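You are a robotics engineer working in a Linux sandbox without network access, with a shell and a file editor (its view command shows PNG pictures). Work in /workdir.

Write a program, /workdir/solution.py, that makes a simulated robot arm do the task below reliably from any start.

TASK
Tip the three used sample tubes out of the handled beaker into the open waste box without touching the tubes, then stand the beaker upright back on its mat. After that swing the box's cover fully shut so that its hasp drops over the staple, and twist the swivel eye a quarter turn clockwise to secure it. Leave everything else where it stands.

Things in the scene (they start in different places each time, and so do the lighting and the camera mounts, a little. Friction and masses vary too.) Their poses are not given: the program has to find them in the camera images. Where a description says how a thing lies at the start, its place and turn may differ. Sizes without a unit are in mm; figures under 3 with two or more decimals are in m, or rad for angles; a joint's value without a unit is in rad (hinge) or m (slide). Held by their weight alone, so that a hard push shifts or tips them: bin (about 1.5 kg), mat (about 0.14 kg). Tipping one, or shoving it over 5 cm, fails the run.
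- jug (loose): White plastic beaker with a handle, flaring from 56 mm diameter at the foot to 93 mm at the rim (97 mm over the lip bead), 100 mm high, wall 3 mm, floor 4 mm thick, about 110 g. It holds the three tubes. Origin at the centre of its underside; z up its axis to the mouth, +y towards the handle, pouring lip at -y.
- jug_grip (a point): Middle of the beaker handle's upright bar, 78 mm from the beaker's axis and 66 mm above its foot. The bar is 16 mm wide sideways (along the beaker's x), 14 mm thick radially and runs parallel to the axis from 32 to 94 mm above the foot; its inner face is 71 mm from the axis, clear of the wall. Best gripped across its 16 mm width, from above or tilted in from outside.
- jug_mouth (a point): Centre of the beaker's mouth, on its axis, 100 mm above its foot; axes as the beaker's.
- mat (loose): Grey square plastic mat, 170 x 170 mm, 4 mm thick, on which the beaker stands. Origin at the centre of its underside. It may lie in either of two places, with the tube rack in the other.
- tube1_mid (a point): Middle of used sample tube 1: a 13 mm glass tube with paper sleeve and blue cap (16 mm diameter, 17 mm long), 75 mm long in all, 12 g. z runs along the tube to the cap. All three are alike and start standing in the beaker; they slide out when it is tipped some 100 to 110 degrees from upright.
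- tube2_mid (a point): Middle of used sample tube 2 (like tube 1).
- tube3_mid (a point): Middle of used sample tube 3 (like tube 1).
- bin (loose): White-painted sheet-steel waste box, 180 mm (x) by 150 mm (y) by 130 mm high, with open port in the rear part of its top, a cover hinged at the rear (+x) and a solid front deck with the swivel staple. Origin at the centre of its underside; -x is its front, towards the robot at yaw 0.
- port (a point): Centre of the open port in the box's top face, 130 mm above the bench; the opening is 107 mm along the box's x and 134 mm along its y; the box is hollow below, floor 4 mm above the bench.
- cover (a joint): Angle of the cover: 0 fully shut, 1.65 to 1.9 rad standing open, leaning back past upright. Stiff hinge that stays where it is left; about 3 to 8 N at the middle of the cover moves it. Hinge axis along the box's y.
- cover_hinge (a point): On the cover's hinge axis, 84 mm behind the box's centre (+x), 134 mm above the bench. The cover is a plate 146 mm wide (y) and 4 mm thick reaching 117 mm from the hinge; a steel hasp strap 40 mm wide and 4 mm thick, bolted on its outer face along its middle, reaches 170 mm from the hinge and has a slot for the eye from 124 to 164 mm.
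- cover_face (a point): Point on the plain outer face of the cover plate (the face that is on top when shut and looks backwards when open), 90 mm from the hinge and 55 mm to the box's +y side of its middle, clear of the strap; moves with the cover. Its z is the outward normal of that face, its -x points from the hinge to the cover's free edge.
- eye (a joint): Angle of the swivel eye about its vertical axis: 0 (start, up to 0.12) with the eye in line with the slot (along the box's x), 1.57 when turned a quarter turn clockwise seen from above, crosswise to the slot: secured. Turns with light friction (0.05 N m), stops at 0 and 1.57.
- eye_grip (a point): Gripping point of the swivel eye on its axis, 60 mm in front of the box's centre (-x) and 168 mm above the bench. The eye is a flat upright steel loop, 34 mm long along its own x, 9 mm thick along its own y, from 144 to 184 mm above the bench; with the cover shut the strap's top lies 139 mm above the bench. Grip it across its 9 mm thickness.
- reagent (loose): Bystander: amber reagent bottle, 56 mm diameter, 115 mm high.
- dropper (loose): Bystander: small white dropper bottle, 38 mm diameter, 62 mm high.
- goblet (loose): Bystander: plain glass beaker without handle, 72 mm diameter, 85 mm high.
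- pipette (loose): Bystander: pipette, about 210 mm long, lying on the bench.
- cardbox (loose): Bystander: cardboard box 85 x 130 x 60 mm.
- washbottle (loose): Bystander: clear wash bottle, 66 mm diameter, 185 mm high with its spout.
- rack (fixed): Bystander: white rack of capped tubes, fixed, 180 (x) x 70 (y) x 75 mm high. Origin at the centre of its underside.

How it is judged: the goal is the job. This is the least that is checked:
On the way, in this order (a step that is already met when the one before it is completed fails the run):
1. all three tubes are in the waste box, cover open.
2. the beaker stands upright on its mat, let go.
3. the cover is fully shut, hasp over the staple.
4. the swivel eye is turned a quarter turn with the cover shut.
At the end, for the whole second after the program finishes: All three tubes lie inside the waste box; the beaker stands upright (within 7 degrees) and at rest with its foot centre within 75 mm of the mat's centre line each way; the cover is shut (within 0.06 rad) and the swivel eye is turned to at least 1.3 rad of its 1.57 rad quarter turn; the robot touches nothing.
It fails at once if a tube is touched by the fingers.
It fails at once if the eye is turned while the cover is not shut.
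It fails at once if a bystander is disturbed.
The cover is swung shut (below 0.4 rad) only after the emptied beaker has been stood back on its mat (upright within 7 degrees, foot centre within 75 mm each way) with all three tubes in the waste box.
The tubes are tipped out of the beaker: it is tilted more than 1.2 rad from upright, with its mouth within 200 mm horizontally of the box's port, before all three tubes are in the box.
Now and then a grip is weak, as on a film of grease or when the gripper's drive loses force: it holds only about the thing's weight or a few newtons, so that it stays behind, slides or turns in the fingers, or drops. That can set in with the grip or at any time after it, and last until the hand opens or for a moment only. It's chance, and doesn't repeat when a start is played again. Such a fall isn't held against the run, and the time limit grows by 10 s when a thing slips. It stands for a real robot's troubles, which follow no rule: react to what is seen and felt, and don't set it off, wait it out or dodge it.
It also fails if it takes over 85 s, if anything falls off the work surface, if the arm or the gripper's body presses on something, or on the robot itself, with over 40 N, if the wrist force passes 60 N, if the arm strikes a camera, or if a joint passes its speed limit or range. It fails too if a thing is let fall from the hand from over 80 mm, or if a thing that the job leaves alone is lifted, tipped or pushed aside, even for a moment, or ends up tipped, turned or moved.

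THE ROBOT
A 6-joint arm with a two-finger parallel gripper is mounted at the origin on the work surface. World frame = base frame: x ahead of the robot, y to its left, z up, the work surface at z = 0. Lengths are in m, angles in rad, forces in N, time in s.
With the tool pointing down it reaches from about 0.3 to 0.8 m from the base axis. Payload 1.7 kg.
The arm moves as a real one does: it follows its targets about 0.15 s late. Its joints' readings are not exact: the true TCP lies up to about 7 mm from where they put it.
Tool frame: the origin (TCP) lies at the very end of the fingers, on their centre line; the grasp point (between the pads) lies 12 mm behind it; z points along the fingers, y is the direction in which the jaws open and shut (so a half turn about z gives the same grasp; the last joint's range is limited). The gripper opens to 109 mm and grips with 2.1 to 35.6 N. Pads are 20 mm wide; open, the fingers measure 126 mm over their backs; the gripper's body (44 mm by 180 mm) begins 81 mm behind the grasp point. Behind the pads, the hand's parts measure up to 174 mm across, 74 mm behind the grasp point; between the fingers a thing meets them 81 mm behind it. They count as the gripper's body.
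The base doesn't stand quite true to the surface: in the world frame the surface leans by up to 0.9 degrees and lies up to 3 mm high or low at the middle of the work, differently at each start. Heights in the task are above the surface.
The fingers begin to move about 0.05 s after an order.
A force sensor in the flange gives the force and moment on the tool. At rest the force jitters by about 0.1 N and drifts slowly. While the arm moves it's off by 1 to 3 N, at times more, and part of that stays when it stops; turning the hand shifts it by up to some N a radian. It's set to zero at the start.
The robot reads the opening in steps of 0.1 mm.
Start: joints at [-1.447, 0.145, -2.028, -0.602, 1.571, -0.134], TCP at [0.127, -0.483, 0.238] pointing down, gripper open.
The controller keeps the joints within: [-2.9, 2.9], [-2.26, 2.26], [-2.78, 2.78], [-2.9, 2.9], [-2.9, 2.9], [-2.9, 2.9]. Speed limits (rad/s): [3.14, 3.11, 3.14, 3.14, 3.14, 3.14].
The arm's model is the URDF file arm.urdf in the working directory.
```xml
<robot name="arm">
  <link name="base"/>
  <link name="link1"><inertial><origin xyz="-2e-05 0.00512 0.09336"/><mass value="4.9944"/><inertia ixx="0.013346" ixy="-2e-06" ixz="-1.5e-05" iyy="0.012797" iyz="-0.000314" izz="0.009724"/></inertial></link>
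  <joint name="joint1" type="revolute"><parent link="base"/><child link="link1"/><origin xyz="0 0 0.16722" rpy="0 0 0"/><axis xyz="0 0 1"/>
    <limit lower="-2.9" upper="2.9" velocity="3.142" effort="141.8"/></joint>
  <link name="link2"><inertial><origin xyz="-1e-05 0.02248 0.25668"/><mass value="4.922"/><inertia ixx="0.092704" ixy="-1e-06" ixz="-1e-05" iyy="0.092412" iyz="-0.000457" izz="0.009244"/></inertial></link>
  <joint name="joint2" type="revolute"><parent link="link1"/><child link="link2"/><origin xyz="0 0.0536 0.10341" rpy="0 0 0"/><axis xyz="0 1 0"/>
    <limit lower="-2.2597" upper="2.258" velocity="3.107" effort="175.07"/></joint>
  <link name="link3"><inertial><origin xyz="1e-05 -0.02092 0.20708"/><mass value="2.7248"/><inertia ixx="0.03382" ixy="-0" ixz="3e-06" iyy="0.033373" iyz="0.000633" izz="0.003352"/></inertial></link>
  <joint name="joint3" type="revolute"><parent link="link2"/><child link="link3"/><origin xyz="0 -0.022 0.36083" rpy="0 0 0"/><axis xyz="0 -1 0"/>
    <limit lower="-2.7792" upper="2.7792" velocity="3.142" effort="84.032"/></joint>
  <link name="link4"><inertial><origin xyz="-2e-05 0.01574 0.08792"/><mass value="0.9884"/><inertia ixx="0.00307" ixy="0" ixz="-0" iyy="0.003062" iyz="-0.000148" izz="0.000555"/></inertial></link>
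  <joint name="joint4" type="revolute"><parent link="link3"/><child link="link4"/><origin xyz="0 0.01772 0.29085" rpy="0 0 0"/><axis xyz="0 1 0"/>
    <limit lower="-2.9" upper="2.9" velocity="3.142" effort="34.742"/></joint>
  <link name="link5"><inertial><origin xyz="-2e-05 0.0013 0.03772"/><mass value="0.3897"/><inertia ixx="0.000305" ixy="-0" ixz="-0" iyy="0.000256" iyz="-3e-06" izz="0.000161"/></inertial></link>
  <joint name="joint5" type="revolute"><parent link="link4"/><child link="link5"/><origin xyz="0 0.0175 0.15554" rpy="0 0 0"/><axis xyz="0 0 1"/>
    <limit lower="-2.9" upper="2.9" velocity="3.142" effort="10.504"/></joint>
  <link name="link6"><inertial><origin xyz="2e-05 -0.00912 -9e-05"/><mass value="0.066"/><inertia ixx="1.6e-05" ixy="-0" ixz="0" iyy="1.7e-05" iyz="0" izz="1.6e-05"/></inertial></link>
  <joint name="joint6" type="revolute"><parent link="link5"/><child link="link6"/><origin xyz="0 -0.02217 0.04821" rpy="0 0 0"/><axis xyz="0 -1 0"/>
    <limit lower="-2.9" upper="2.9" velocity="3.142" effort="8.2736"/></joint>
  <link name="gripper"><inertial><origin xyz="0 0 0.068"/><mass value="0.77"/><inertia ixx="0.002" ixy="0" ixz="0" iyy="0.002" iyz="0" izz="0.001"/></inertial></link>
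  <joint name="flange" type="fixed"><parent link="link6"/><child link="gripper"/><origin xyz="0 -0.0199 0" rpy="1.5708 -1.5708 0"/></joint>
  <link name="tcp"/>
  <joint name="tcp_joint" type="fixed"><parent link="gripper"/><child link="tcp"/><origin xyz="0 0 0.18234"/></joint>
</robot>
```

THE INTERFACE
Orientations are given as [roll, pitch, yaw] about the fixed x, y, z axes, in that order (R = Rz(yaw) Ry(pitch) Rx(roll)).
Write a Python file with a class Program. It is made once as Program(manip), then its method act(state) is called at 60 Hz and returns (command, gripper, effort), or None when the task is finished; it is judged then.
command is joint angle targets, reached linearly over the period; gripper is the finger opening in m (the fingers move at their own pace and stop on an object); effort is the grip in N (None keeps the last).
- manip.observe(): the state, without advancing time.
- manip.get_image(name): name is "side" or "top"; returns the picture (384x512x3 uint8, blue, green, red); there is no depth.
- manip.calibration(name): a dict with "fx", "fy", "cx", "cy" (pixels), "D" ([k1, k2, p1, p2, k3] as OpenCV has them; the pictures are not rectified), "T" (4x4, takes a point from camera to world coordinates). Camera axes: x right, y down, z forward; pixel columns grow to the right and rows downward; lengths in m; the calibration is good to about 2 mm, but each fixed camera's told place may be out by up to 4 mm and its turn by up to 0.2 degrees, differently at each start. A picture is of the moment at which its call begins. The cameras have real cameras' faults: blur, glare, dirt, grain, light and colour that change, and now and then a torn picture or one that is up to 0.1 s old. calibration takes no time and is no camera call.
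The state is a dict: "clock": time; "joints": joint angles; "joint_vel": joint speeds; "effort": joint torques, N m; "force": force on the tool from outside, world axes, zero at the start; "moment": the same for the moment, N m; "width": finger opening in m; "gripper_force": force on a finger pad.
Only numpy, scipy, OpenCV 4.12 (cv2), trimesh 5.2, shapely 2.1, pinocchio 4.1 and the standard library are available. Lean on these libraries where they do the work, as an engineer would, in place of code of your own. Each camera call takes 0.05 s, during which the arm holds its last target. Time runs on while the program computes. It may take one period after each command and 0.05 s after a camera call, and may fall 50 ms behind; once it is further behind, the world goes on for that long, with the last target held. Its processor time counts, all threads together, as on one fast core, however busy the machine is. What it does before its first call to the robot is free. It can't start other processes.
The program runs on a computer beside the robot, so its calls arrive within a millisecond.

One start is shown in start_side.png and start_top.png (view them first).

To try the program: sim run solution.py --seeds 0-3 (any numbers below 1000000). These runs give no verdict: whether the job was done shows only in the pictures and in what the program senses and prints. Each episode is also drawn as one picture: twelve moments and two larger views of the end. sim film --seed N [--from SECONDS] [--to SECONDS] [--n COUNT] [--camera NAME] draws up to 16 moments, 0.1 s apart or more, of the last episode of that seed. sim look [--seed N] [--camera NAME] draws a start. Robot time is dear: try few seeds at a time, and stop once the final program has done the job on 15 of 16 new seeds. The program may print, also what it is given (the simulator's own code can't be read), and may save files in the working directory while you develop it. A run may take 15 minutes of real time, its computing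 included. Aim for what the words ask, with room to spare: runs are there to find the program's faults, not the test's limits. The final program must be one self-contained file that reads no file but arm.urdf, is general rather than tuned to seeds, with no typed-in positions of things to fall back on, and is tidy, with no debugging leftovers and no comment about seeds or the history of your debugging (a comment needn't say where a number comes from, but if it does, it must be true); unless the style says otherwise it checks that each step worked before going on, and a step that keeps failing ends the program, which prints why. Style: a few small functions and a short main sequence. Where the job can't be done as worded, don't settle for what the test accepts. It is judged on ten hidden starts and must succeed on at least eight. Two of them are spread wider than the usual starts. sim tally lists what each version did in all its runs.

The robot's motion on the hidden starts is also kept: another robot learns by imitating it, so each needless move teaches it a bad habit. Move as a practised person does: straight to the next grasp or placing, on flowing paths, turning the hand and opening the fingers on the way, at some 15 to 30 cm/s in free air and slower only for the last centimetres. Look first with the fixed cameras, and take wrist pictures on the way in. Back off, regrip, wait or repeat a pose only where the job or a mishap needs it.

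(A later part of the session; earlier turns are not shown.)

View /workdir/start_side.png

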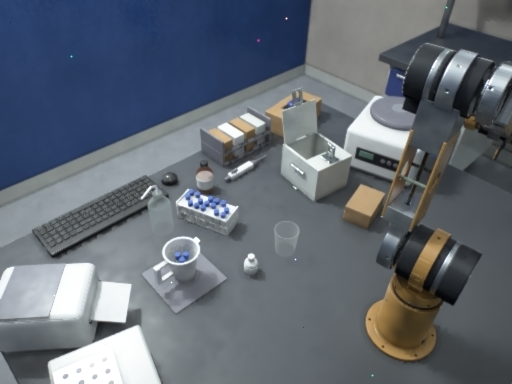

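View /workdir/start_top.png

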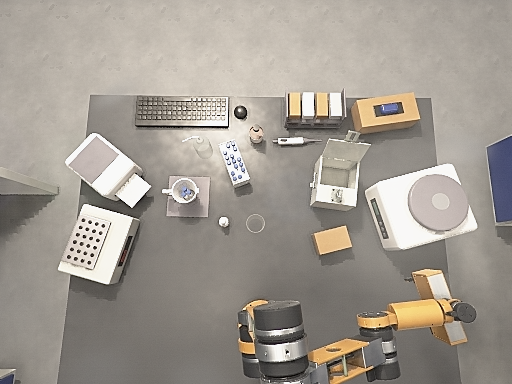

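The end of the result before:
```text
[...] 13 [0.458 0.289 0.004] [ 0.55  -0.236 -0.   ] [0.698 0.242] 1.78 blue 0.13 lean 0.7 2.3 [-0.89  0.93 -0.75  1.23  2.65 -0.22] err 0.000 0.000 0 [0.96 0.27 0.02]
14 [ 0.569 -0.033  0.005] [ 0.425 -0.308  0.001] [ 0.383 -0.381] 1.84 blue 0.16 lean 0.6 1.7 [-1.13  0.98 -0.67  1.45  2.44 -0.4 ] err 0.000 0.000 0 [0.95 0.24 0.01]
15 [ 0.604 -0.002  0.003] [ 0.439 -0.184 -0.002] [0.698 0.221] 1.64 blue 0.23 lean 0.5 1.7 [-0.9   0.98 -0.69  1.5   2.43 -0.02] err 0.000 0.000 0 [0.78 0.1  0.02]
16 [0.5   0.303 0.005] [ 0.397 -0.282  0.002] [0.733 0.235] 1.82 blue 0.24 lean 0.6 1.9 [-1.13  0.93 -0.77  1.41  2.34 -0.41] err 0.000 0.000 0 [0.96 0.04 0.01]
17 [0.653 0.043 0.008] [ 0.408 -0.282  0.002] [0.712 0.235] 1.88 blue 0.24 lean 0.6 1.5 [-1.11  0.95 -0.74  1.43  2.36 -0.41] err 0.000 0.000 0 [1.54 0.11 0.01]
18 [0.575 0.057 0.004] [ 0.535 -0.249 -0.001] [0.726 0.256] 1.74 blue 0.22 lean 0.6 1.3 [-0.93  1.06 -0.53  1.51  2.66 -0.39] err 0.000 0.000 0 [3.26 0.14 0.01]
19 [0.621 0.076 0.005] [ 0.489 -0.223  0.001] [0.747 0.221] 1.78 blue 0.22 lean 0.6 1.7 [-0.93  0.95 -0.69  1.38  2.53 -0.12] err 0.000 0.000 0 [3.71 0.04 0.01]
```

```bash
cd /workdir; python3 - <<'E'
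s=open('solution.py').read()
s=s.replace("spots = spots[norm(spots - jug[:3, 3], axis=1) > 0.1]","spots = spots[(abs(norm(spots - jug[:3, 3], axis=1) - 0.27) < 0.17) & (spots[:, 1] > jug[1, 3] - 0.22)]")
s=s.replace('''    poses = pose(spots) @ pose(turn=np.outer(yaws, Z))[:, None]
    scores = np.concatenate([sum(v.match(edges, batch, blur) for v in views) for batch in poses])
    poses = poses.reshape(-1, 4, 4)
''','''    poses = (pose(spots) @ pose(turn=np.outer(yaws, Z))[:, None]).reshape(-1, 4, 4)
    batches = np.array_split(poses, len(poses) // 300)
    scores = np.concatenate([sum(v.match(edges, batch, blur) for v in views) for batch in batches])
''')
open('solution.py','w').write(s)
E
OMP_NUM_THREADS=1 python3 dev/off.py | cut -c1-70,130-
cat > dev/wrap.py <<'E'

import pickle
_P=Program
class _M:
    def __init__(s,m,p): s.m=m; s.p=p
    def calibration(s,n): return s.m.calibration(n)
    def get_image(s,n):
        im=s.m.get_image(n); s.p.pics.append((s.p.phase,n,s.p.state,im)); return im
class Program(_P):
    def __init__(s,m):
        s.pics=[]; s.log=[]; s.phase='start'; s.t0=0; s.weak=None; s.notes=[]
        super().__init__(_M(m,s)); s.tag='%.6f'%m.calibration('top')['T'][0,3]
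    def act(s,st):
        c=super().act(st); s.log.append((s.phase,st,c))
        inj=INJECT.get(s.tag)
        if c and inj:
            if s.weak is None and s.phase==inj[0] and st['clock']-s.t0>inj[1]: s.weak=st['clock']+inj[2]; print('INJECT',inj,st['clock'])
            if s.weak and c[1]>0: s.weak=-1
            if s.weak and st['clock']<s.weak: c=(c[0],c[1],inj[3]); 
        if c is None:
            s.phase='end'; s.look(); print(s.tag,' '.join(s.notes))
            pickle.dump(dict(log=s.log,pics=s.pics,cal={n:s.manip.calibration(n) for n in ('side','top')},**{k:getattr(s,k,None) for k in ('home','box','grip','cover','bottle')}),open('data/r_%s.pkl'%s.tag,'wb'))
        return c
    def gripping(s,w):
        if s.weak: return abs(s.state['width']-w)<.002
        return super().gripping(w)
    def pitch(s,*a):
        p=super().pitch(*a); s.notes.append('pitch%s@%.1f=%.2f'%(a[0][0][0] if a else '',s.state['clock'],p)); return p
    def find_eye(s,*a):
        g=super().find_eye(*a); s.notes.append('eye%s'%(1000*(apply(inv(s.box),g[:3,3])-EYE)).round()); return g
def _wrap(name):
    f=getattr(_P,name)
    def g(s,*a):
        s.phase=name; s.t0=s.state['clock']; s.notes.append('%s@%.1f'%(name[:5],s.t0)); return (yield from f(s,*a))
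    setattr(Program,name,g)
for n in 'take_handle pour_and_return stand_slipped_beaker inspect_beaker shut_cover turn_eye'.split(): _wrap(n)
E
cat > dev/go.sh <<'E'
cd /workdir; (cat solution.py; echo "INJECT=${2:-{\}}"; cat dev/wrap.py) > dev/logged.py; sim run dev/logged.py --seeds $1 | sed 's/(forces smoothed.*limit)//' | grep -v printed:
E
bash dev/go.sh 14-17; sim tally | tail -2
```

```text
0 [0.35  0.298 0.004] [ 0.54  -0.286 -0.001] [0.712 0.249] 1.72 blue 00.000 0.000 0 [0.81 0.24 0.01]
1 [0.409 0.361 0.006] [ 0.578 -0.148  0.001] [0.726 0.27 ] 1.72 blue 00.000 0.000 0 [0.73 0.28 0.01]
2 [0.591 0.338 0.004] [ 0.47  -0.211 -0.   ] [0.726 0.263] 1.78 blue 00.000 0.000 0 [0.82 0.02 0.01]
3 [0.4   0.352 0.004] [ 0.439 -0.191  0.001] [0.53  0.494] 1.86 blue 00.000 0.000 0 [1.09 0.02 0.01]
4 [0.598 0.34  0.004] [ 0.47  -0.115 -0.   ] [0.74  0.249] 1.76 blue 00.000 0.000 0 [1.   0.01 0.01]
5 [0.65  0.047 0.004] [ 0.551 -0.167  0.   ] [0.698 0.298] 1.72 blue 00.000 0.000 0 [3.   0.05 0.01]
6 [0.554 0.171 0.005] [ 0.439 -0.219  0.001] [0.733 0.277] 1.90 blue 00.000 0.000 0 [2.18 0.03 0.01]
7 [0.454 0.268 0.005] [ 0.572 -0.181  0.001] [0.537 0.494] 1.86 blue 00.000 0.000 0 [3.15 0.13 0.01]
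8 [0.592 0.123 0.004] [ 0.475 -0.247  0.   ] [0.691 0.27 ] 1.70 blue 00.000 0.000 0 [3.2  0.2  0.01]
9 [0.518 0.181 0.002] [ 0.411 -0.299 -0.002] [0.684 0.235] 1.70 blue 00.000 0.000 0 [2.32 0.12 0.01]
10 [0.536 0.365 0.003] [ 0.463 -0.13  -0.001] [0.691 0.249] 1.70 blue  0.000 0.000 0 [0.69 0.02 0.01]
11 [ 0.586 -0.029  0.005] [ 0.423 -0.288  0.   ] [0.67  0.221] 1.76 blerr 0.000 0.000 0 [0.76 0.03 0.01]
12 [0.59  0.225 0.004] [ 0.504 -0.158  0.001] [0.74 0.2 ] 1.84 blue 0..000 0.000 0 [0.82 0.02 0.01]
13 [0.458 0.289 0.004] [ 0.55  -0.236 -0.   ] [0.698 0.242] 1.78 blue  0.000 0.000 0 [0.75 0.2  0.01]
14 [ 0.569 -0.033  0.005] [ 0.425 -0.308  0.001] [0.712 0.298] 1.84 blerr 0.000 0.000 0 [0.74 0.24 0.01]
15 [ 0.604 -0.002  0.003] [ 0.439 -0.184 -0.002] [0.698 0.221] 1.64 blerr 0.000 0.000 0 [0.81 0.1  0.01]
16 [0.5   0.303 0.005] [ 0.397 -0.282  0.002] [0.733 0.235] 1.82 blue  0.000 0.000 0 [1.02 0.05 0.02]
17 [0.653 0.043 0.008] [ 0.408 -0.282  0.002] [0.712 0.235] 1.88 blue  0.000 0.000 0 [1.19 0.09 0.01]
18 [0.575 0.057 0.004] [ 0.535 -0.249 -0.001] [0.726 0.256] 1.74 blue  0.000 0.000 0 [1.64 0.12 0.01]
19 [0.621 0.076 0.005] [ 0.489 -0.223  0.001] [0.747 0.221] 1.78 blue  0.000 0.000 0 [2.19 0.03 0.01]
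seed 14: ran (28.67 s, 1.44 s of it while the program computed)
  peaks : {'wrist_N': 18.92, 'joint_speed': 0.51}
    0.234575 take_@0.0 pour_@5.8 pitchs@8.1=0.00 pitch@8.9=0.00 pitch@9.7=0.00 pitch@11.5=0.00 pitcht@14.3=0.00 pitch@14.9=0.00 inspe@16.7 shut_@16.7 turn_@23.0 eye[-5. -3. -5.]
seed 15: ran (26.24 s, 1.11 s of it while the program computed)
  peaks : {'wrist_N': 17.3, 'joint_speed': 0.51}
    0.214909 take_@0.0 pour_@5.8 pitchs@8.1=0.00 pitch@10.3=0.00 pitcht@12.9=-0.00 inspe@14.8 shut_@14.8 turn_@20.5 eye[-6.  0. -8.]
seed 16: ran (30.23 s, 0.85 s of it while the program computed)
  peaks : {'wrist_N': 20.55, 'joint_speed': 0.51}
    0.227434 take_@0.0 pour_@6.1 pitchs@9.3=0.00 pitch@10.0=0.00 pitch@12.1=-0.00 pitcht@16.0=-0.00 inspe@17.9 shut_@17.9 turn_@24.6 eye[-4.  4. -2.]
seed 17: ran (31.78 s, 1.35 s of it while the program computed)
  peaks : {'wrist_N': 17.44, 'joint_speed': 0.51}
    0.246963 take_@0.0 pour_@6.1 pitch@7.9=0.00 pitch@8.7=0.00 pitch@9.4=0.00 pitch@10.2=0.00 pitch@10.9=0.00 pitch@11.7=0.00 pitch@12.5=0.00 pitchs@12.6=0.00 pitch@14.9=0.00 pitcht@18.2=-0.00 inspe@20.0 shut_@20.0 turn_@26.1 eye[  2.  -1. -10.]
seed 14 drawn, picture: /workdir/pics/film_30_14.png
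seed 15 drawn, picture: /workdir/pics/film_30_15.png
seed 16 drawn, picture: /workdir/pics/film_30_16.png
seed 17 drawn, picture: /workdir/pics/film_30_17.png
4 run
version 5, dev/logged.py: 4 runs, on seeds 14-17; peak wrist force 21 N, highest fall 67 mm, largest shift of a thing to be left alone 0 mm
The program as it stands hasn't run.
```

```bash
cd /workdir; cat > dev/an.py <<'E'
import sys,pickle,glob,os; sys.path.insert(0,'.')
from solution import *
np.set_printoptions(precision=2,suppress=True,linewidth=200)
class M:
    def __init__(s,im,cal): s.im=im; s.cal=cal
    def calibration(s,n): return s.cal[n]
    def get_image(s,n): return s.im
def view(d,ph,n,k=-1):
    c=[p for p in d['pics'] if p[0]==ph and p[1]==n] or [p for p in d['pics'] if p[1]==n]; return View(M(c[k][3],d['cal']),n)
def crop(v,p,r,S):
    u,w=v.project(np.array([p]),np.eye(4)[None]); k=S/2/r
    im=cv2.warpAffine(v.image,np.array([[k,0,S/2-k*u[0,0]],[0,k,S/2-k*w[0,0]]]),(S,S),flags=cv2.INTER_CUBIC); lo,hi=np.percentile(im,(.3,99.7)); return np.clip((im-lo)*255/(hi-lo),0,255).astype(np.uint8)
def plot(d,W=1800,H=330):
    L=d['log']; t=np.array([l[1]['clock'] for l in L]); Mo=np.array([l[1]['moment'] for l in L]); im=np.full((H,W,3),255,np.uint8); k=W/t[-1]
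    m=lambda ago: np.mean([[np.interp(t-ago-i/60,t,p) for p in Mo.T] for i in range(4)],0).T
    J=norm(m(0)-2*m(.1)+m(.2),axis=1); T=np.array([fk(l[1]['joints']) for l in L]); sp=np.r_[0,norm(np.diff(T[:,:3,3],axis=0),axis=1)/np.diff(t)]
    for s in range(int(t[-1])+1): cv2.line(im,(int(s*k),0),(int(s*k),H),(225,)*3); cv2.putText(im,str(s),(int(s*k),12),0,.4,(0,0,0))
    for y in (H-1,H-1-40,H-1-80,130): cv2.line(im,(0,y),(W,y),(200,)*3)
    for y,c in [(130-100*Mo[:,0],(0,0,255)),(130-100*Mo[:,1],(0,160,0)),(130-100*Mo[:,2],(255,0,0)),(H-1-400*J,(0,0,0)),(H-1-400*sp,(255,0,255))]: cv2.polylines(im,[np.c_[t*k,y].astype(np.int32)],False,c,1,cv2.LINE_AA)
    return im
if __name__=='__main__':
  F=sorted(glob.glob('data/r_*'),key=os.path.getmtime)[-int(sys.argv[1]):]; rows=[];pl=[]
  for f in F:
    d=pickle.load(open(f,'rb')); B=d['box'];J=d['home']; S,T=view(d,'end','side'),view(d,'end','top'); I=view(d,'inspect_beaker','top'); T0=view(d,'start','top')
    b0=refine([view(d,'start','side'),T0],box_edges,B)[1]; b1=refine([S,T],box_edges,B,.02)[1]; s,j=refine([I],jug_edges,J)
    print(f[7:15],'box moved',(1000*(b1-b0)[:2,3]).round(),pin.log3(b1[:3,:3]@b0[:3,:3].T)[2].round(3),'jug score %.2f/%.2f blue %.3f/%.3f'%(s,refine([T0],jug_edges,J)[0],cap_blue(I,j),cap_blue(T0,J)),J[:2,3],pin.log3(J[:3,:3])[2].round(2),B[:2,3],pin.log3(B[:3,:3])[2].round(2))
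    rows.append(cv2.putText(np.hstack([crop(I,B[:3,3]+.06*Z,30,225),crop(S,B[:3,3]+.12*Z,42,225),crop(S,J[:3,3]+.05*Z,45,225),crop(T,(.5,0,0),125,225)]),f[7:15],(3,15),0,.55,(0,0,255),2)); pl.append(cv2.putText(plot(d),f[7:15],(3,35),0,.55,(0,0,255),2))
  if len(rows)%2: rows.append(rows[0]*0)
  cv2.imwrite('pics/end.png',np.vstack([np.hstack(rows[i:i+2]) for i in range(0,len(rows),2)])); cv2.imwrite('pics/plot.png',np.vstack(pl[-6:]))
E
python3 dev/an.py 4
```

View /workdir/pics/plot.png

View /workdir/pics/end.png

```text
0.214909 box moved [-3.  2.] 0.076 jug score 0.58/0.57 blue 0.037/0.225 [ 0.6 -0. ] 0.11 [ 0.44 -0.18] -0.19
0.234575 box moved [-1. -1.] 0.076 jug score 0.43/0.40 blue 0.009/0.117 [ 0.57 -0.03] 0.03 [ 0.42 -0.31] 0.15
0.227434 box moved [ 2. -0.] 0.067 jug score 0.51/0.51 blue 0.036/0.276 [0.5 0.3] 0.5 [ 0.4  -0.28] -0.05
0.246963 box moved [4. 6.] 0.003 jug score 0.57/0.58 blue 0.017/0.263 [0.65 0.05] 0.32 [ 0.41 -0.28] -0.05
```

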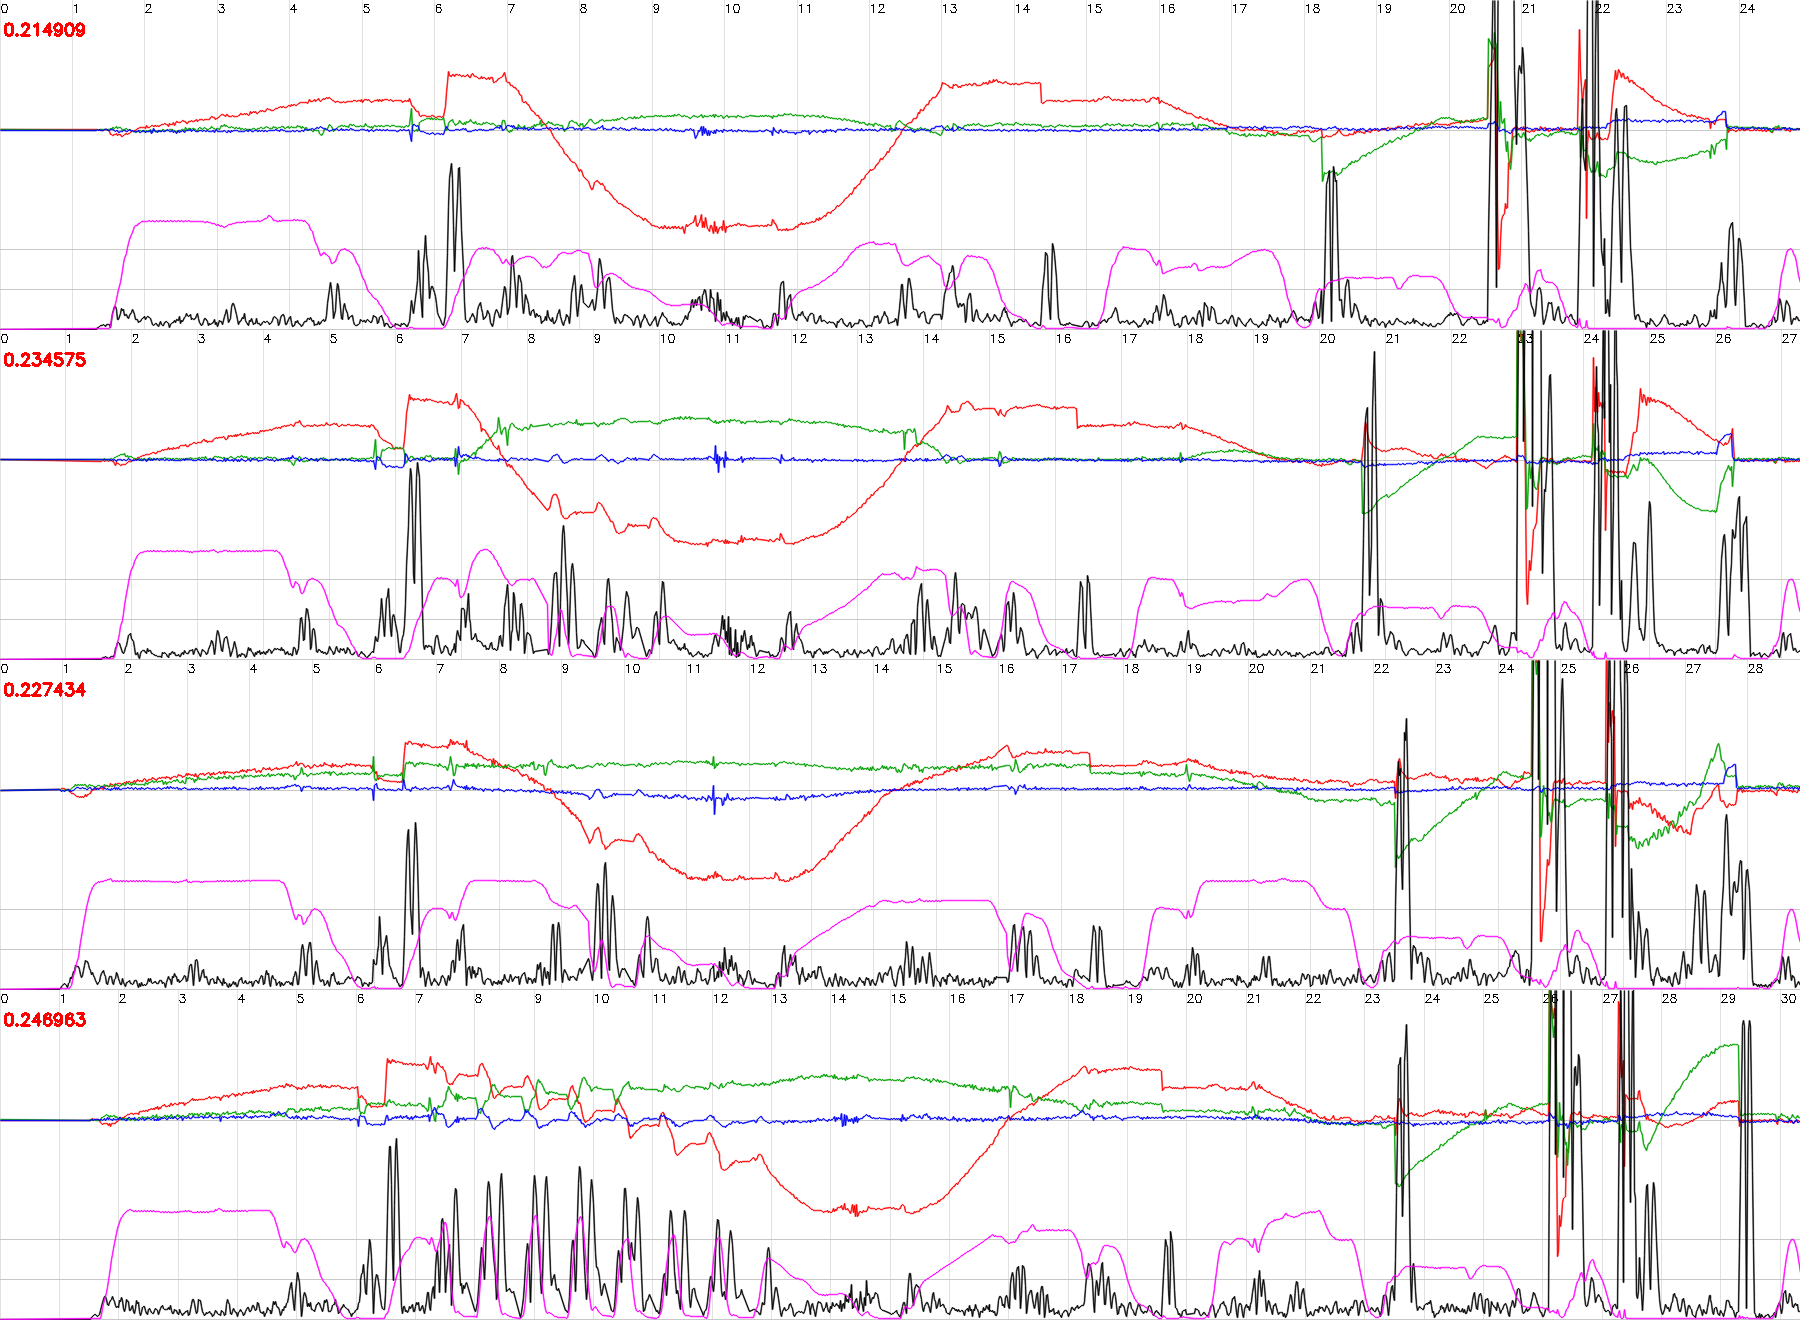

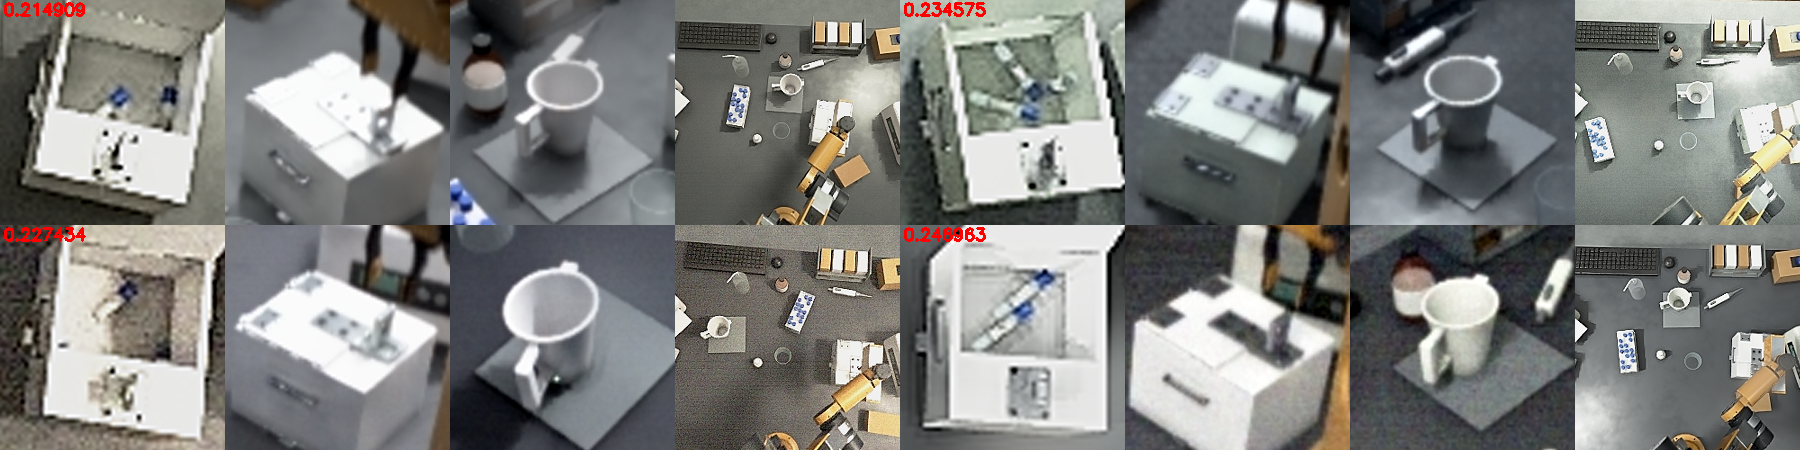

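```bash
cd /workdir; cat > dev/ey.py <<'E'
import sys; sys.path.insert(0,'dev')
from an import *
shut=lambda c: np.vstack([block_edges(c,.09,.075,0,.13),line((-.033,-.073,.135),(-.033,.073,.135))])
shut2=lambda c: block_edges(c,.09,.075,0,.13)
for f in sorted(glob.glob('data/r_*'),key=os.path.getmtime)[-int(sys.argv[1]):]:
    d=pickle.load(open(f,'rb')); B=raised(d['box'],-d['box'][2,3]); P=[p for p in d['pics'] if p[0]=='turn_eye']
    if not P: continue
    v=view(d,'turn_eye','top',0); H=fk(P[0][2]['joints']); h=raised(H,.139-H[2,3]); o=lambda T,R:(1000*(apply(T,EYE)-apply(R,EYE))[:2]).round(1)
    b0=refine([view(d,'start','top')],box_edges,B)[1]; s0=refine([view(d,'start','side')],shut2,B)[1]
    print(f[7:15],'top0',o(b0,B),'now',[o(refine([v],m,B)[1],b0) for m in (box_edges,shut,shut2)],'hand',(1000*(refine([v],hand_edges,h)[1]-h)[:2,3]).round(1),'end side',o(refine([view(d,'end','side')],shut2,s0)[1],s0))
E
python3 dev/ey.py 4
python3 - <<'E'
s=open('solution.py').read()
a=s.index("    def carry(");b=s.index("    def stand_slipped_beaker")
s=s[:a]+'''    def carry(self, legs, camera, time_to_glance):
        """Move with the beaker, glancing at it once and after any jolt; if it seems to have turned, stop for a proper look."""
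        glanced, calm_from = False, 0
        for command in self.move(*legs, blend=0.65):
            yield command
            jug, clock = self.hand @ inv(self.grip), self.state["clock"]
            jolt = jug[2, 3] > 0.03 and clock > calm_from and norm(self.moment() - 2 * self.moment(0.1) + self.moment(0.2)) > 0.25
            due = not glanced and time_to_glance(jug)
            if jolt or due:
                glanced, calm_from = glanced or due, clock + 0.6
                if self.pitch(CAMERAS if jolt else [camera]):
                    yield from self.hold(0.45)
                    if self.pitch():
                        raise Slip("the beaker turned in the fingers")
                    calm_from += 0.6
            if not self.gripping(0.016):
                raise Slip("the handle is no longer held")

'''+s[b:]
s=s.replace('cameras=("side", "top")','cameras=CAMERAS').replace('for name in ("side", "top")','for name in CAMERAS').replace('zip(("side", "top"), views)','zip(CAMERAS, views)').replace("TRIES = 3\n",'TRIES = 3\nCAMERAS = ("side", "top")\n')
open('solution.py','w').write(s)
E
bash dev/go.sh 14-17 "{'0.234575':('pour_and_return',0,99,2.1),'0.214909':('pour_and_return',1.5,99,2.1),'0.227434':('pour_and_return',8.3,99,2.1),'0.246963':('pour_and_return',1.6,.15,2.1)}"; python3 dev/an.py 4; sim tally | tail -2
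```

View /workdir/pics/plot.png

```text
0.214909 top0 [ 2.5 -0.5] now [array([ 1.9, -0.8]), array([ 0.3, -1.9]), array([ 1.4, -1.3])] hand [10.5 -2.5] end side [-7.4 -1.7]
0.234575 top0 [-1.   0.3] now [array([0.4, 0.4]), array([0.4, 0.1]), array([-0.1,  0.3])] hand [3.5 4.5] end side [-0.4 -9.1]
0.227434 top0 [-4.5  0.2] now [array([ 1.5, -0.9]), array([ 1. , -0.9]), array([ 1. , -0.9])] hand [ 1. -5.] end side [ 1.5 -5.1]
0.246963 top0 [-2.5  2.5] now [array([1. , 0.4]), array([ 1. , -0.9]), array([ 0.5, -0.9])] hand [-3.5  4. ] end side [ 5.5 -0.2]
seed 14: ran (18.43 s, 1.4 s of it while the program computed)
  peaks : {'wrist_N': 2.16, 'joint_speed': 0.26}
    INJECT ('pour_and_return', 0, 99, 2.1) 5.7583
    Slip: the handle is no longer held
    Slip: the handle is not held
    Slip: the handle is not held
    Stopped: the beaker could not be emptied and stood back on its mat
    0.234575 take_@0.0 pour_@5.7 stand@6.5 pitch@7.8=0.00 inspe@12.4 take_@12.4 pour_@14.1 stand@14.1 inspe@14.7 take_@14.7 pour_@16.3 stand@16.3 inspe@16.9
seed 15: ran (39.46 s, 1.82 s of it while the program computed)
  peaks : {'wrist_N': 18.71, 'joint_speed': 0.51}
    INJECT ('pour_and_return', 1.5, 99, 2.1) 7.5917
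    Slip: the beaker turned in the fingers
    0.214909 take_@0.0 pour_@6.1 pitchs@7.8=1.17 pitch@8.4=0.52 stand@8.4 pitch@10.2=1.17 inspe@16.9 take_@16.9 pour_@18.3 pitchs@20.7=0.00 pitch@23.2=0.00 pitcht@25.9=0.00 inspe@27.9 shut_@27.9 turn_@33.7 eye[-6.  2. -8.]
seed 16: ran (35.8 s, 1.0 s of it while the program computed)
  peaks : {'wrist_N': 21.0, 'joint_speed': 0.51}
    INJECT ('pour_and_return', 8.3, 99, 2.1) 14.425
    Slip: the beaker turned in the fingers
    0.227434 take_@0.0 pour_@6.1 pitchs@9.4=0.00 pitch@11.8=-0.00 pitcht@15.8=0.65 pitch@16.3=0.78 stand@16.3 pitch@17.5=0.78 inspe@23.3 shut_@23.3 turn_@30.1 eye[-4.  6. -2.]
seed 17: ran (42.41 s, 1.71 s of it while the program computed)
  peaks : {'wrist_N': 17.25, 'joint_speed': 0.51}
    INJECT ('pour_and_return', 1.6, 0.15, 2.1) 8.1083
    Slip: the beaker turned in the fingers
    0.246963 take_@0.0 pour_@6.5 pitchs@8.3=0.00 pitchs@9.4=0.65 pitch@9.9=0.65 stand@9.9 pitch@13.3=0.65 inspe@18.8 take_@18.8 pour_@20.2 pitchs@21.6=-0.00 pitchs@23.2=0.00 pitch@25.4=0.00 pitcht@28.7=-0.00 inspe@30.7 shut_@30.7 turn_@36.8 eye[  2.  -1. -10.]
seed 14 drawn, picture: /workdir/pics/film_34_14.png
seed 15 drawn, picture: /workdir/pics/film_34_15.png
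seed 16 drawn, picture: /workdir/pics/film_34_16.png
seed 17 drawn, picture: /workdir/pics/film_34_17.png
4 run
0.234575 box moved [2. 6.] -0.003 jug score 0.35/0.44 blue 0.342/0.130 [ 0.57 -0.03] 0.06 [ 0.42 -0.31] 0.15
0.227434 box moved [2. 3.] 0.048 jug score 0.45/0.47 blue 0.050/0.259 [0.5 0.3] 0.5 [ 0.4  -0.28] -0.05
0.214909 box moved [-5.  3.] 0.043 jug score 0.56/0.52 blue 0.039/0.196 [ 0.6 -0. ] 0.11 [ 0.44 -0.18] -0.19
0.246963 box moved [4. 6.] 0.003 jug score 0.60/0.57 blue 0.019/0.258 [0.65 0.04] 0.32 [ 0.41 -0.28] -0.05
version 6, dev/logged.py: 4 runs, on seeds 14-17; peak wrist force 21 N, highest fall 69 mm, largest shift of a thing to be left alone 0 mm
The program as it stands hasn't run.
```

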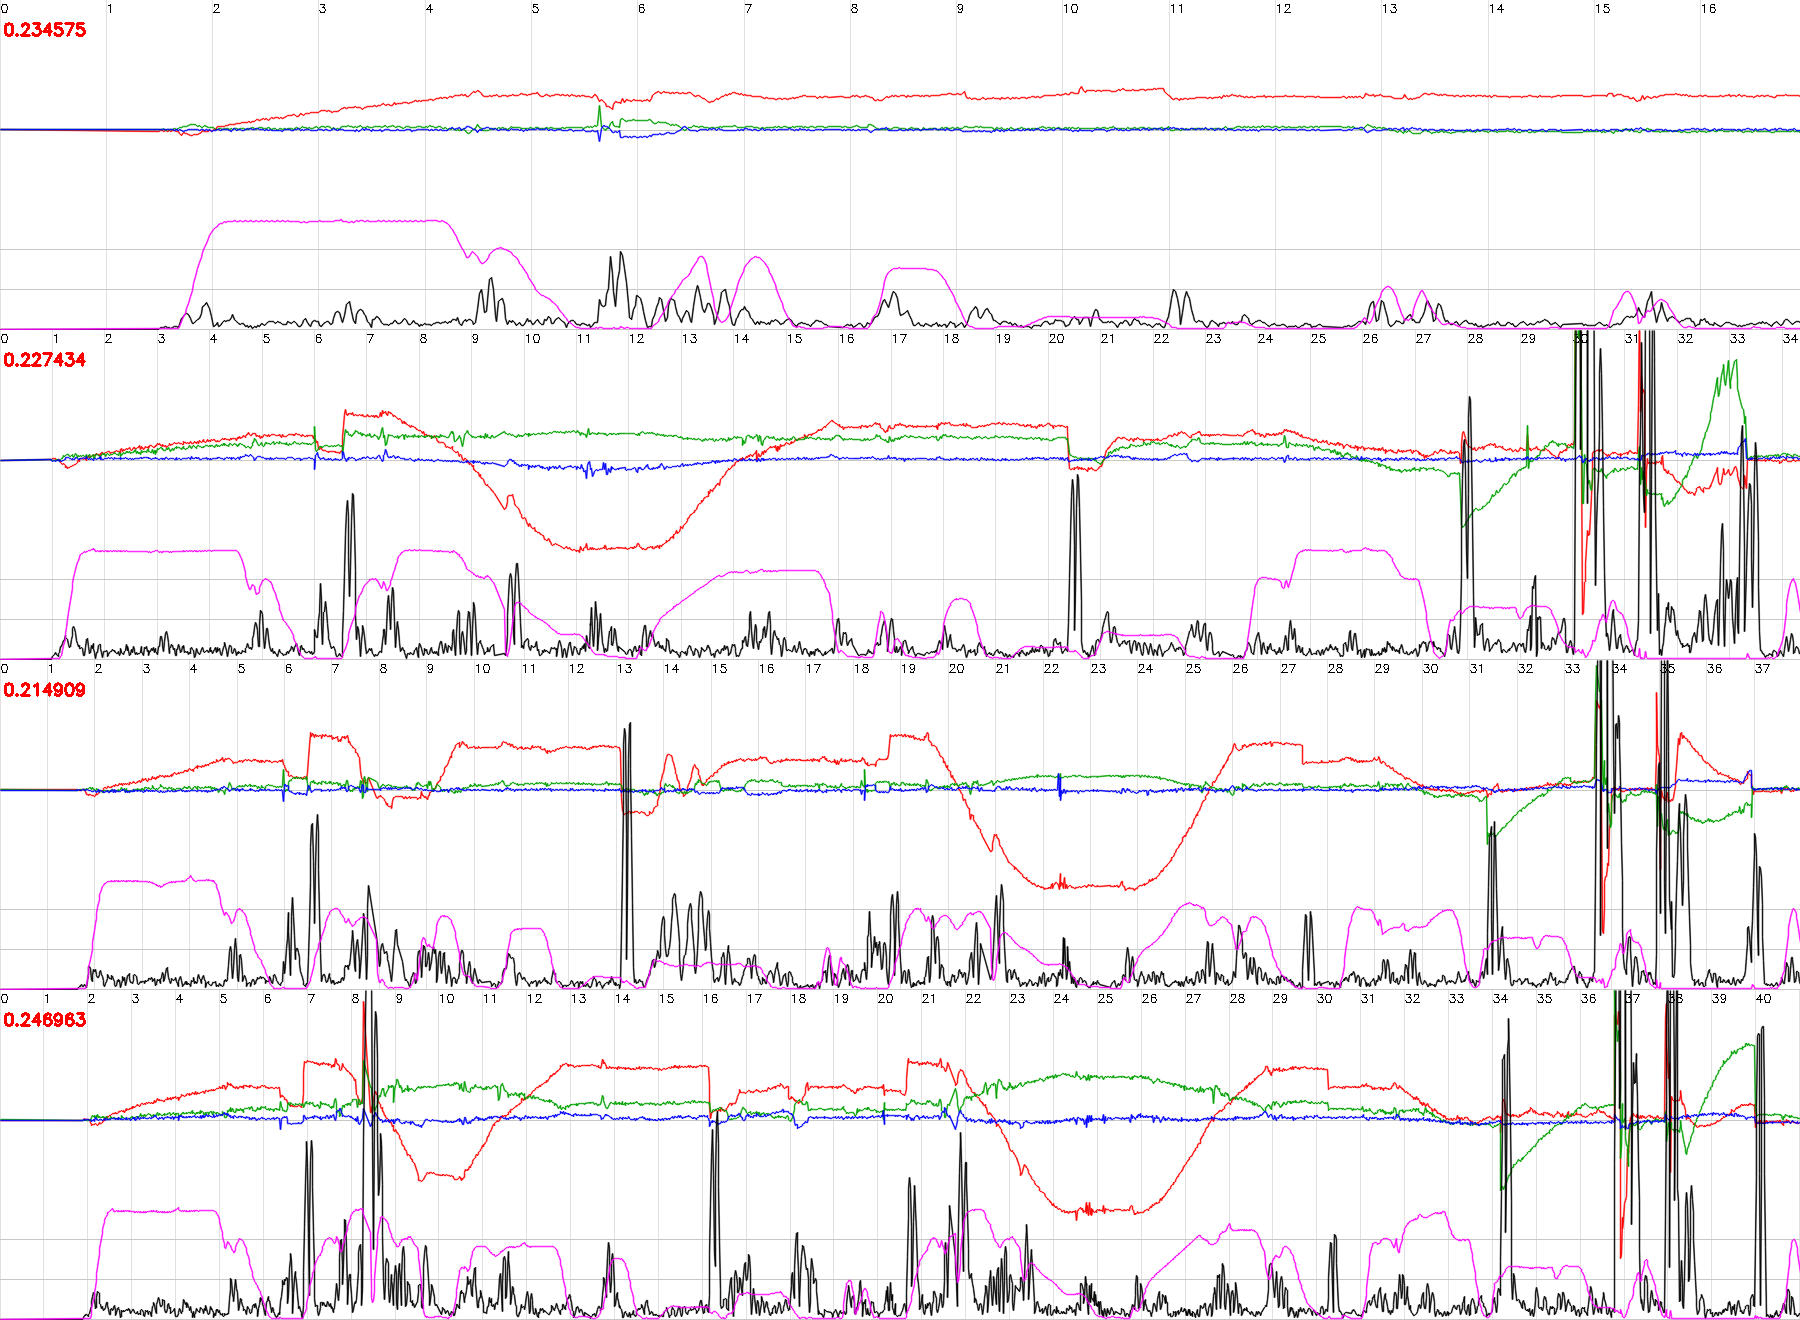

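```bash
cd /workdir; python3 - <<'E'
import sys; sys.path.insert(0,'dev')
from an import *
ims=[]
for t in ('0.234575','0.246963'):
  d=pickle.load(open(f'data/r_{t}.pkl','rb'))
  for ph,n,st,im in d['pics'][4:16]:
    ims.append(cv2.putText(crop(View(M(im,d['cal']),n),fk(st['joints'])[:3,3]-(0,.05,.03),45,300),'%.1f %s'%(st['clock'],ph[:5]),(3,15),0,.55,(0,0,255),2))
  while len(ims)%6: ims.append(ims[0]*0)
  if t[5]=='5': print([(round(l[1]['clock'],2),round(l[1]['width']*1000,1),round(fk(l[1]['joints'])[2,3]*1000)) for l in d['log'] if 5.9<l[1]['clock']<6.8][::3])
cv2.imwrite('pics/z.png',np.vstack([np.hstack(ims[i:i+6]) for i in range(0,len(ims),6)]+[cv2.imread('pics/end.png')]))
E
```

View /workdir/pics/z.png

```text
[(5.91, 16.2, 67), (5.96, 16.1, 67), (6.01, 16.1, 67), (6.06, 16.1, 67), (6.11, 16.1, 67), (6.16, 16.1, 68), (6.21, 16.1, 69), (6.26, 16.0, 71), (6.31, 16.0, 74), (6.36, 16.0, 78), (6.41, 16.0, 84), (6.46, 16.0, 90), (6.51, 15.1, 97), (6.56, 5.7, 105), (6.61, 1.9, 114), (6.66, 0.7, 122), (6.71, 0.5, 127), (6.76, 0.5, 129)]
```

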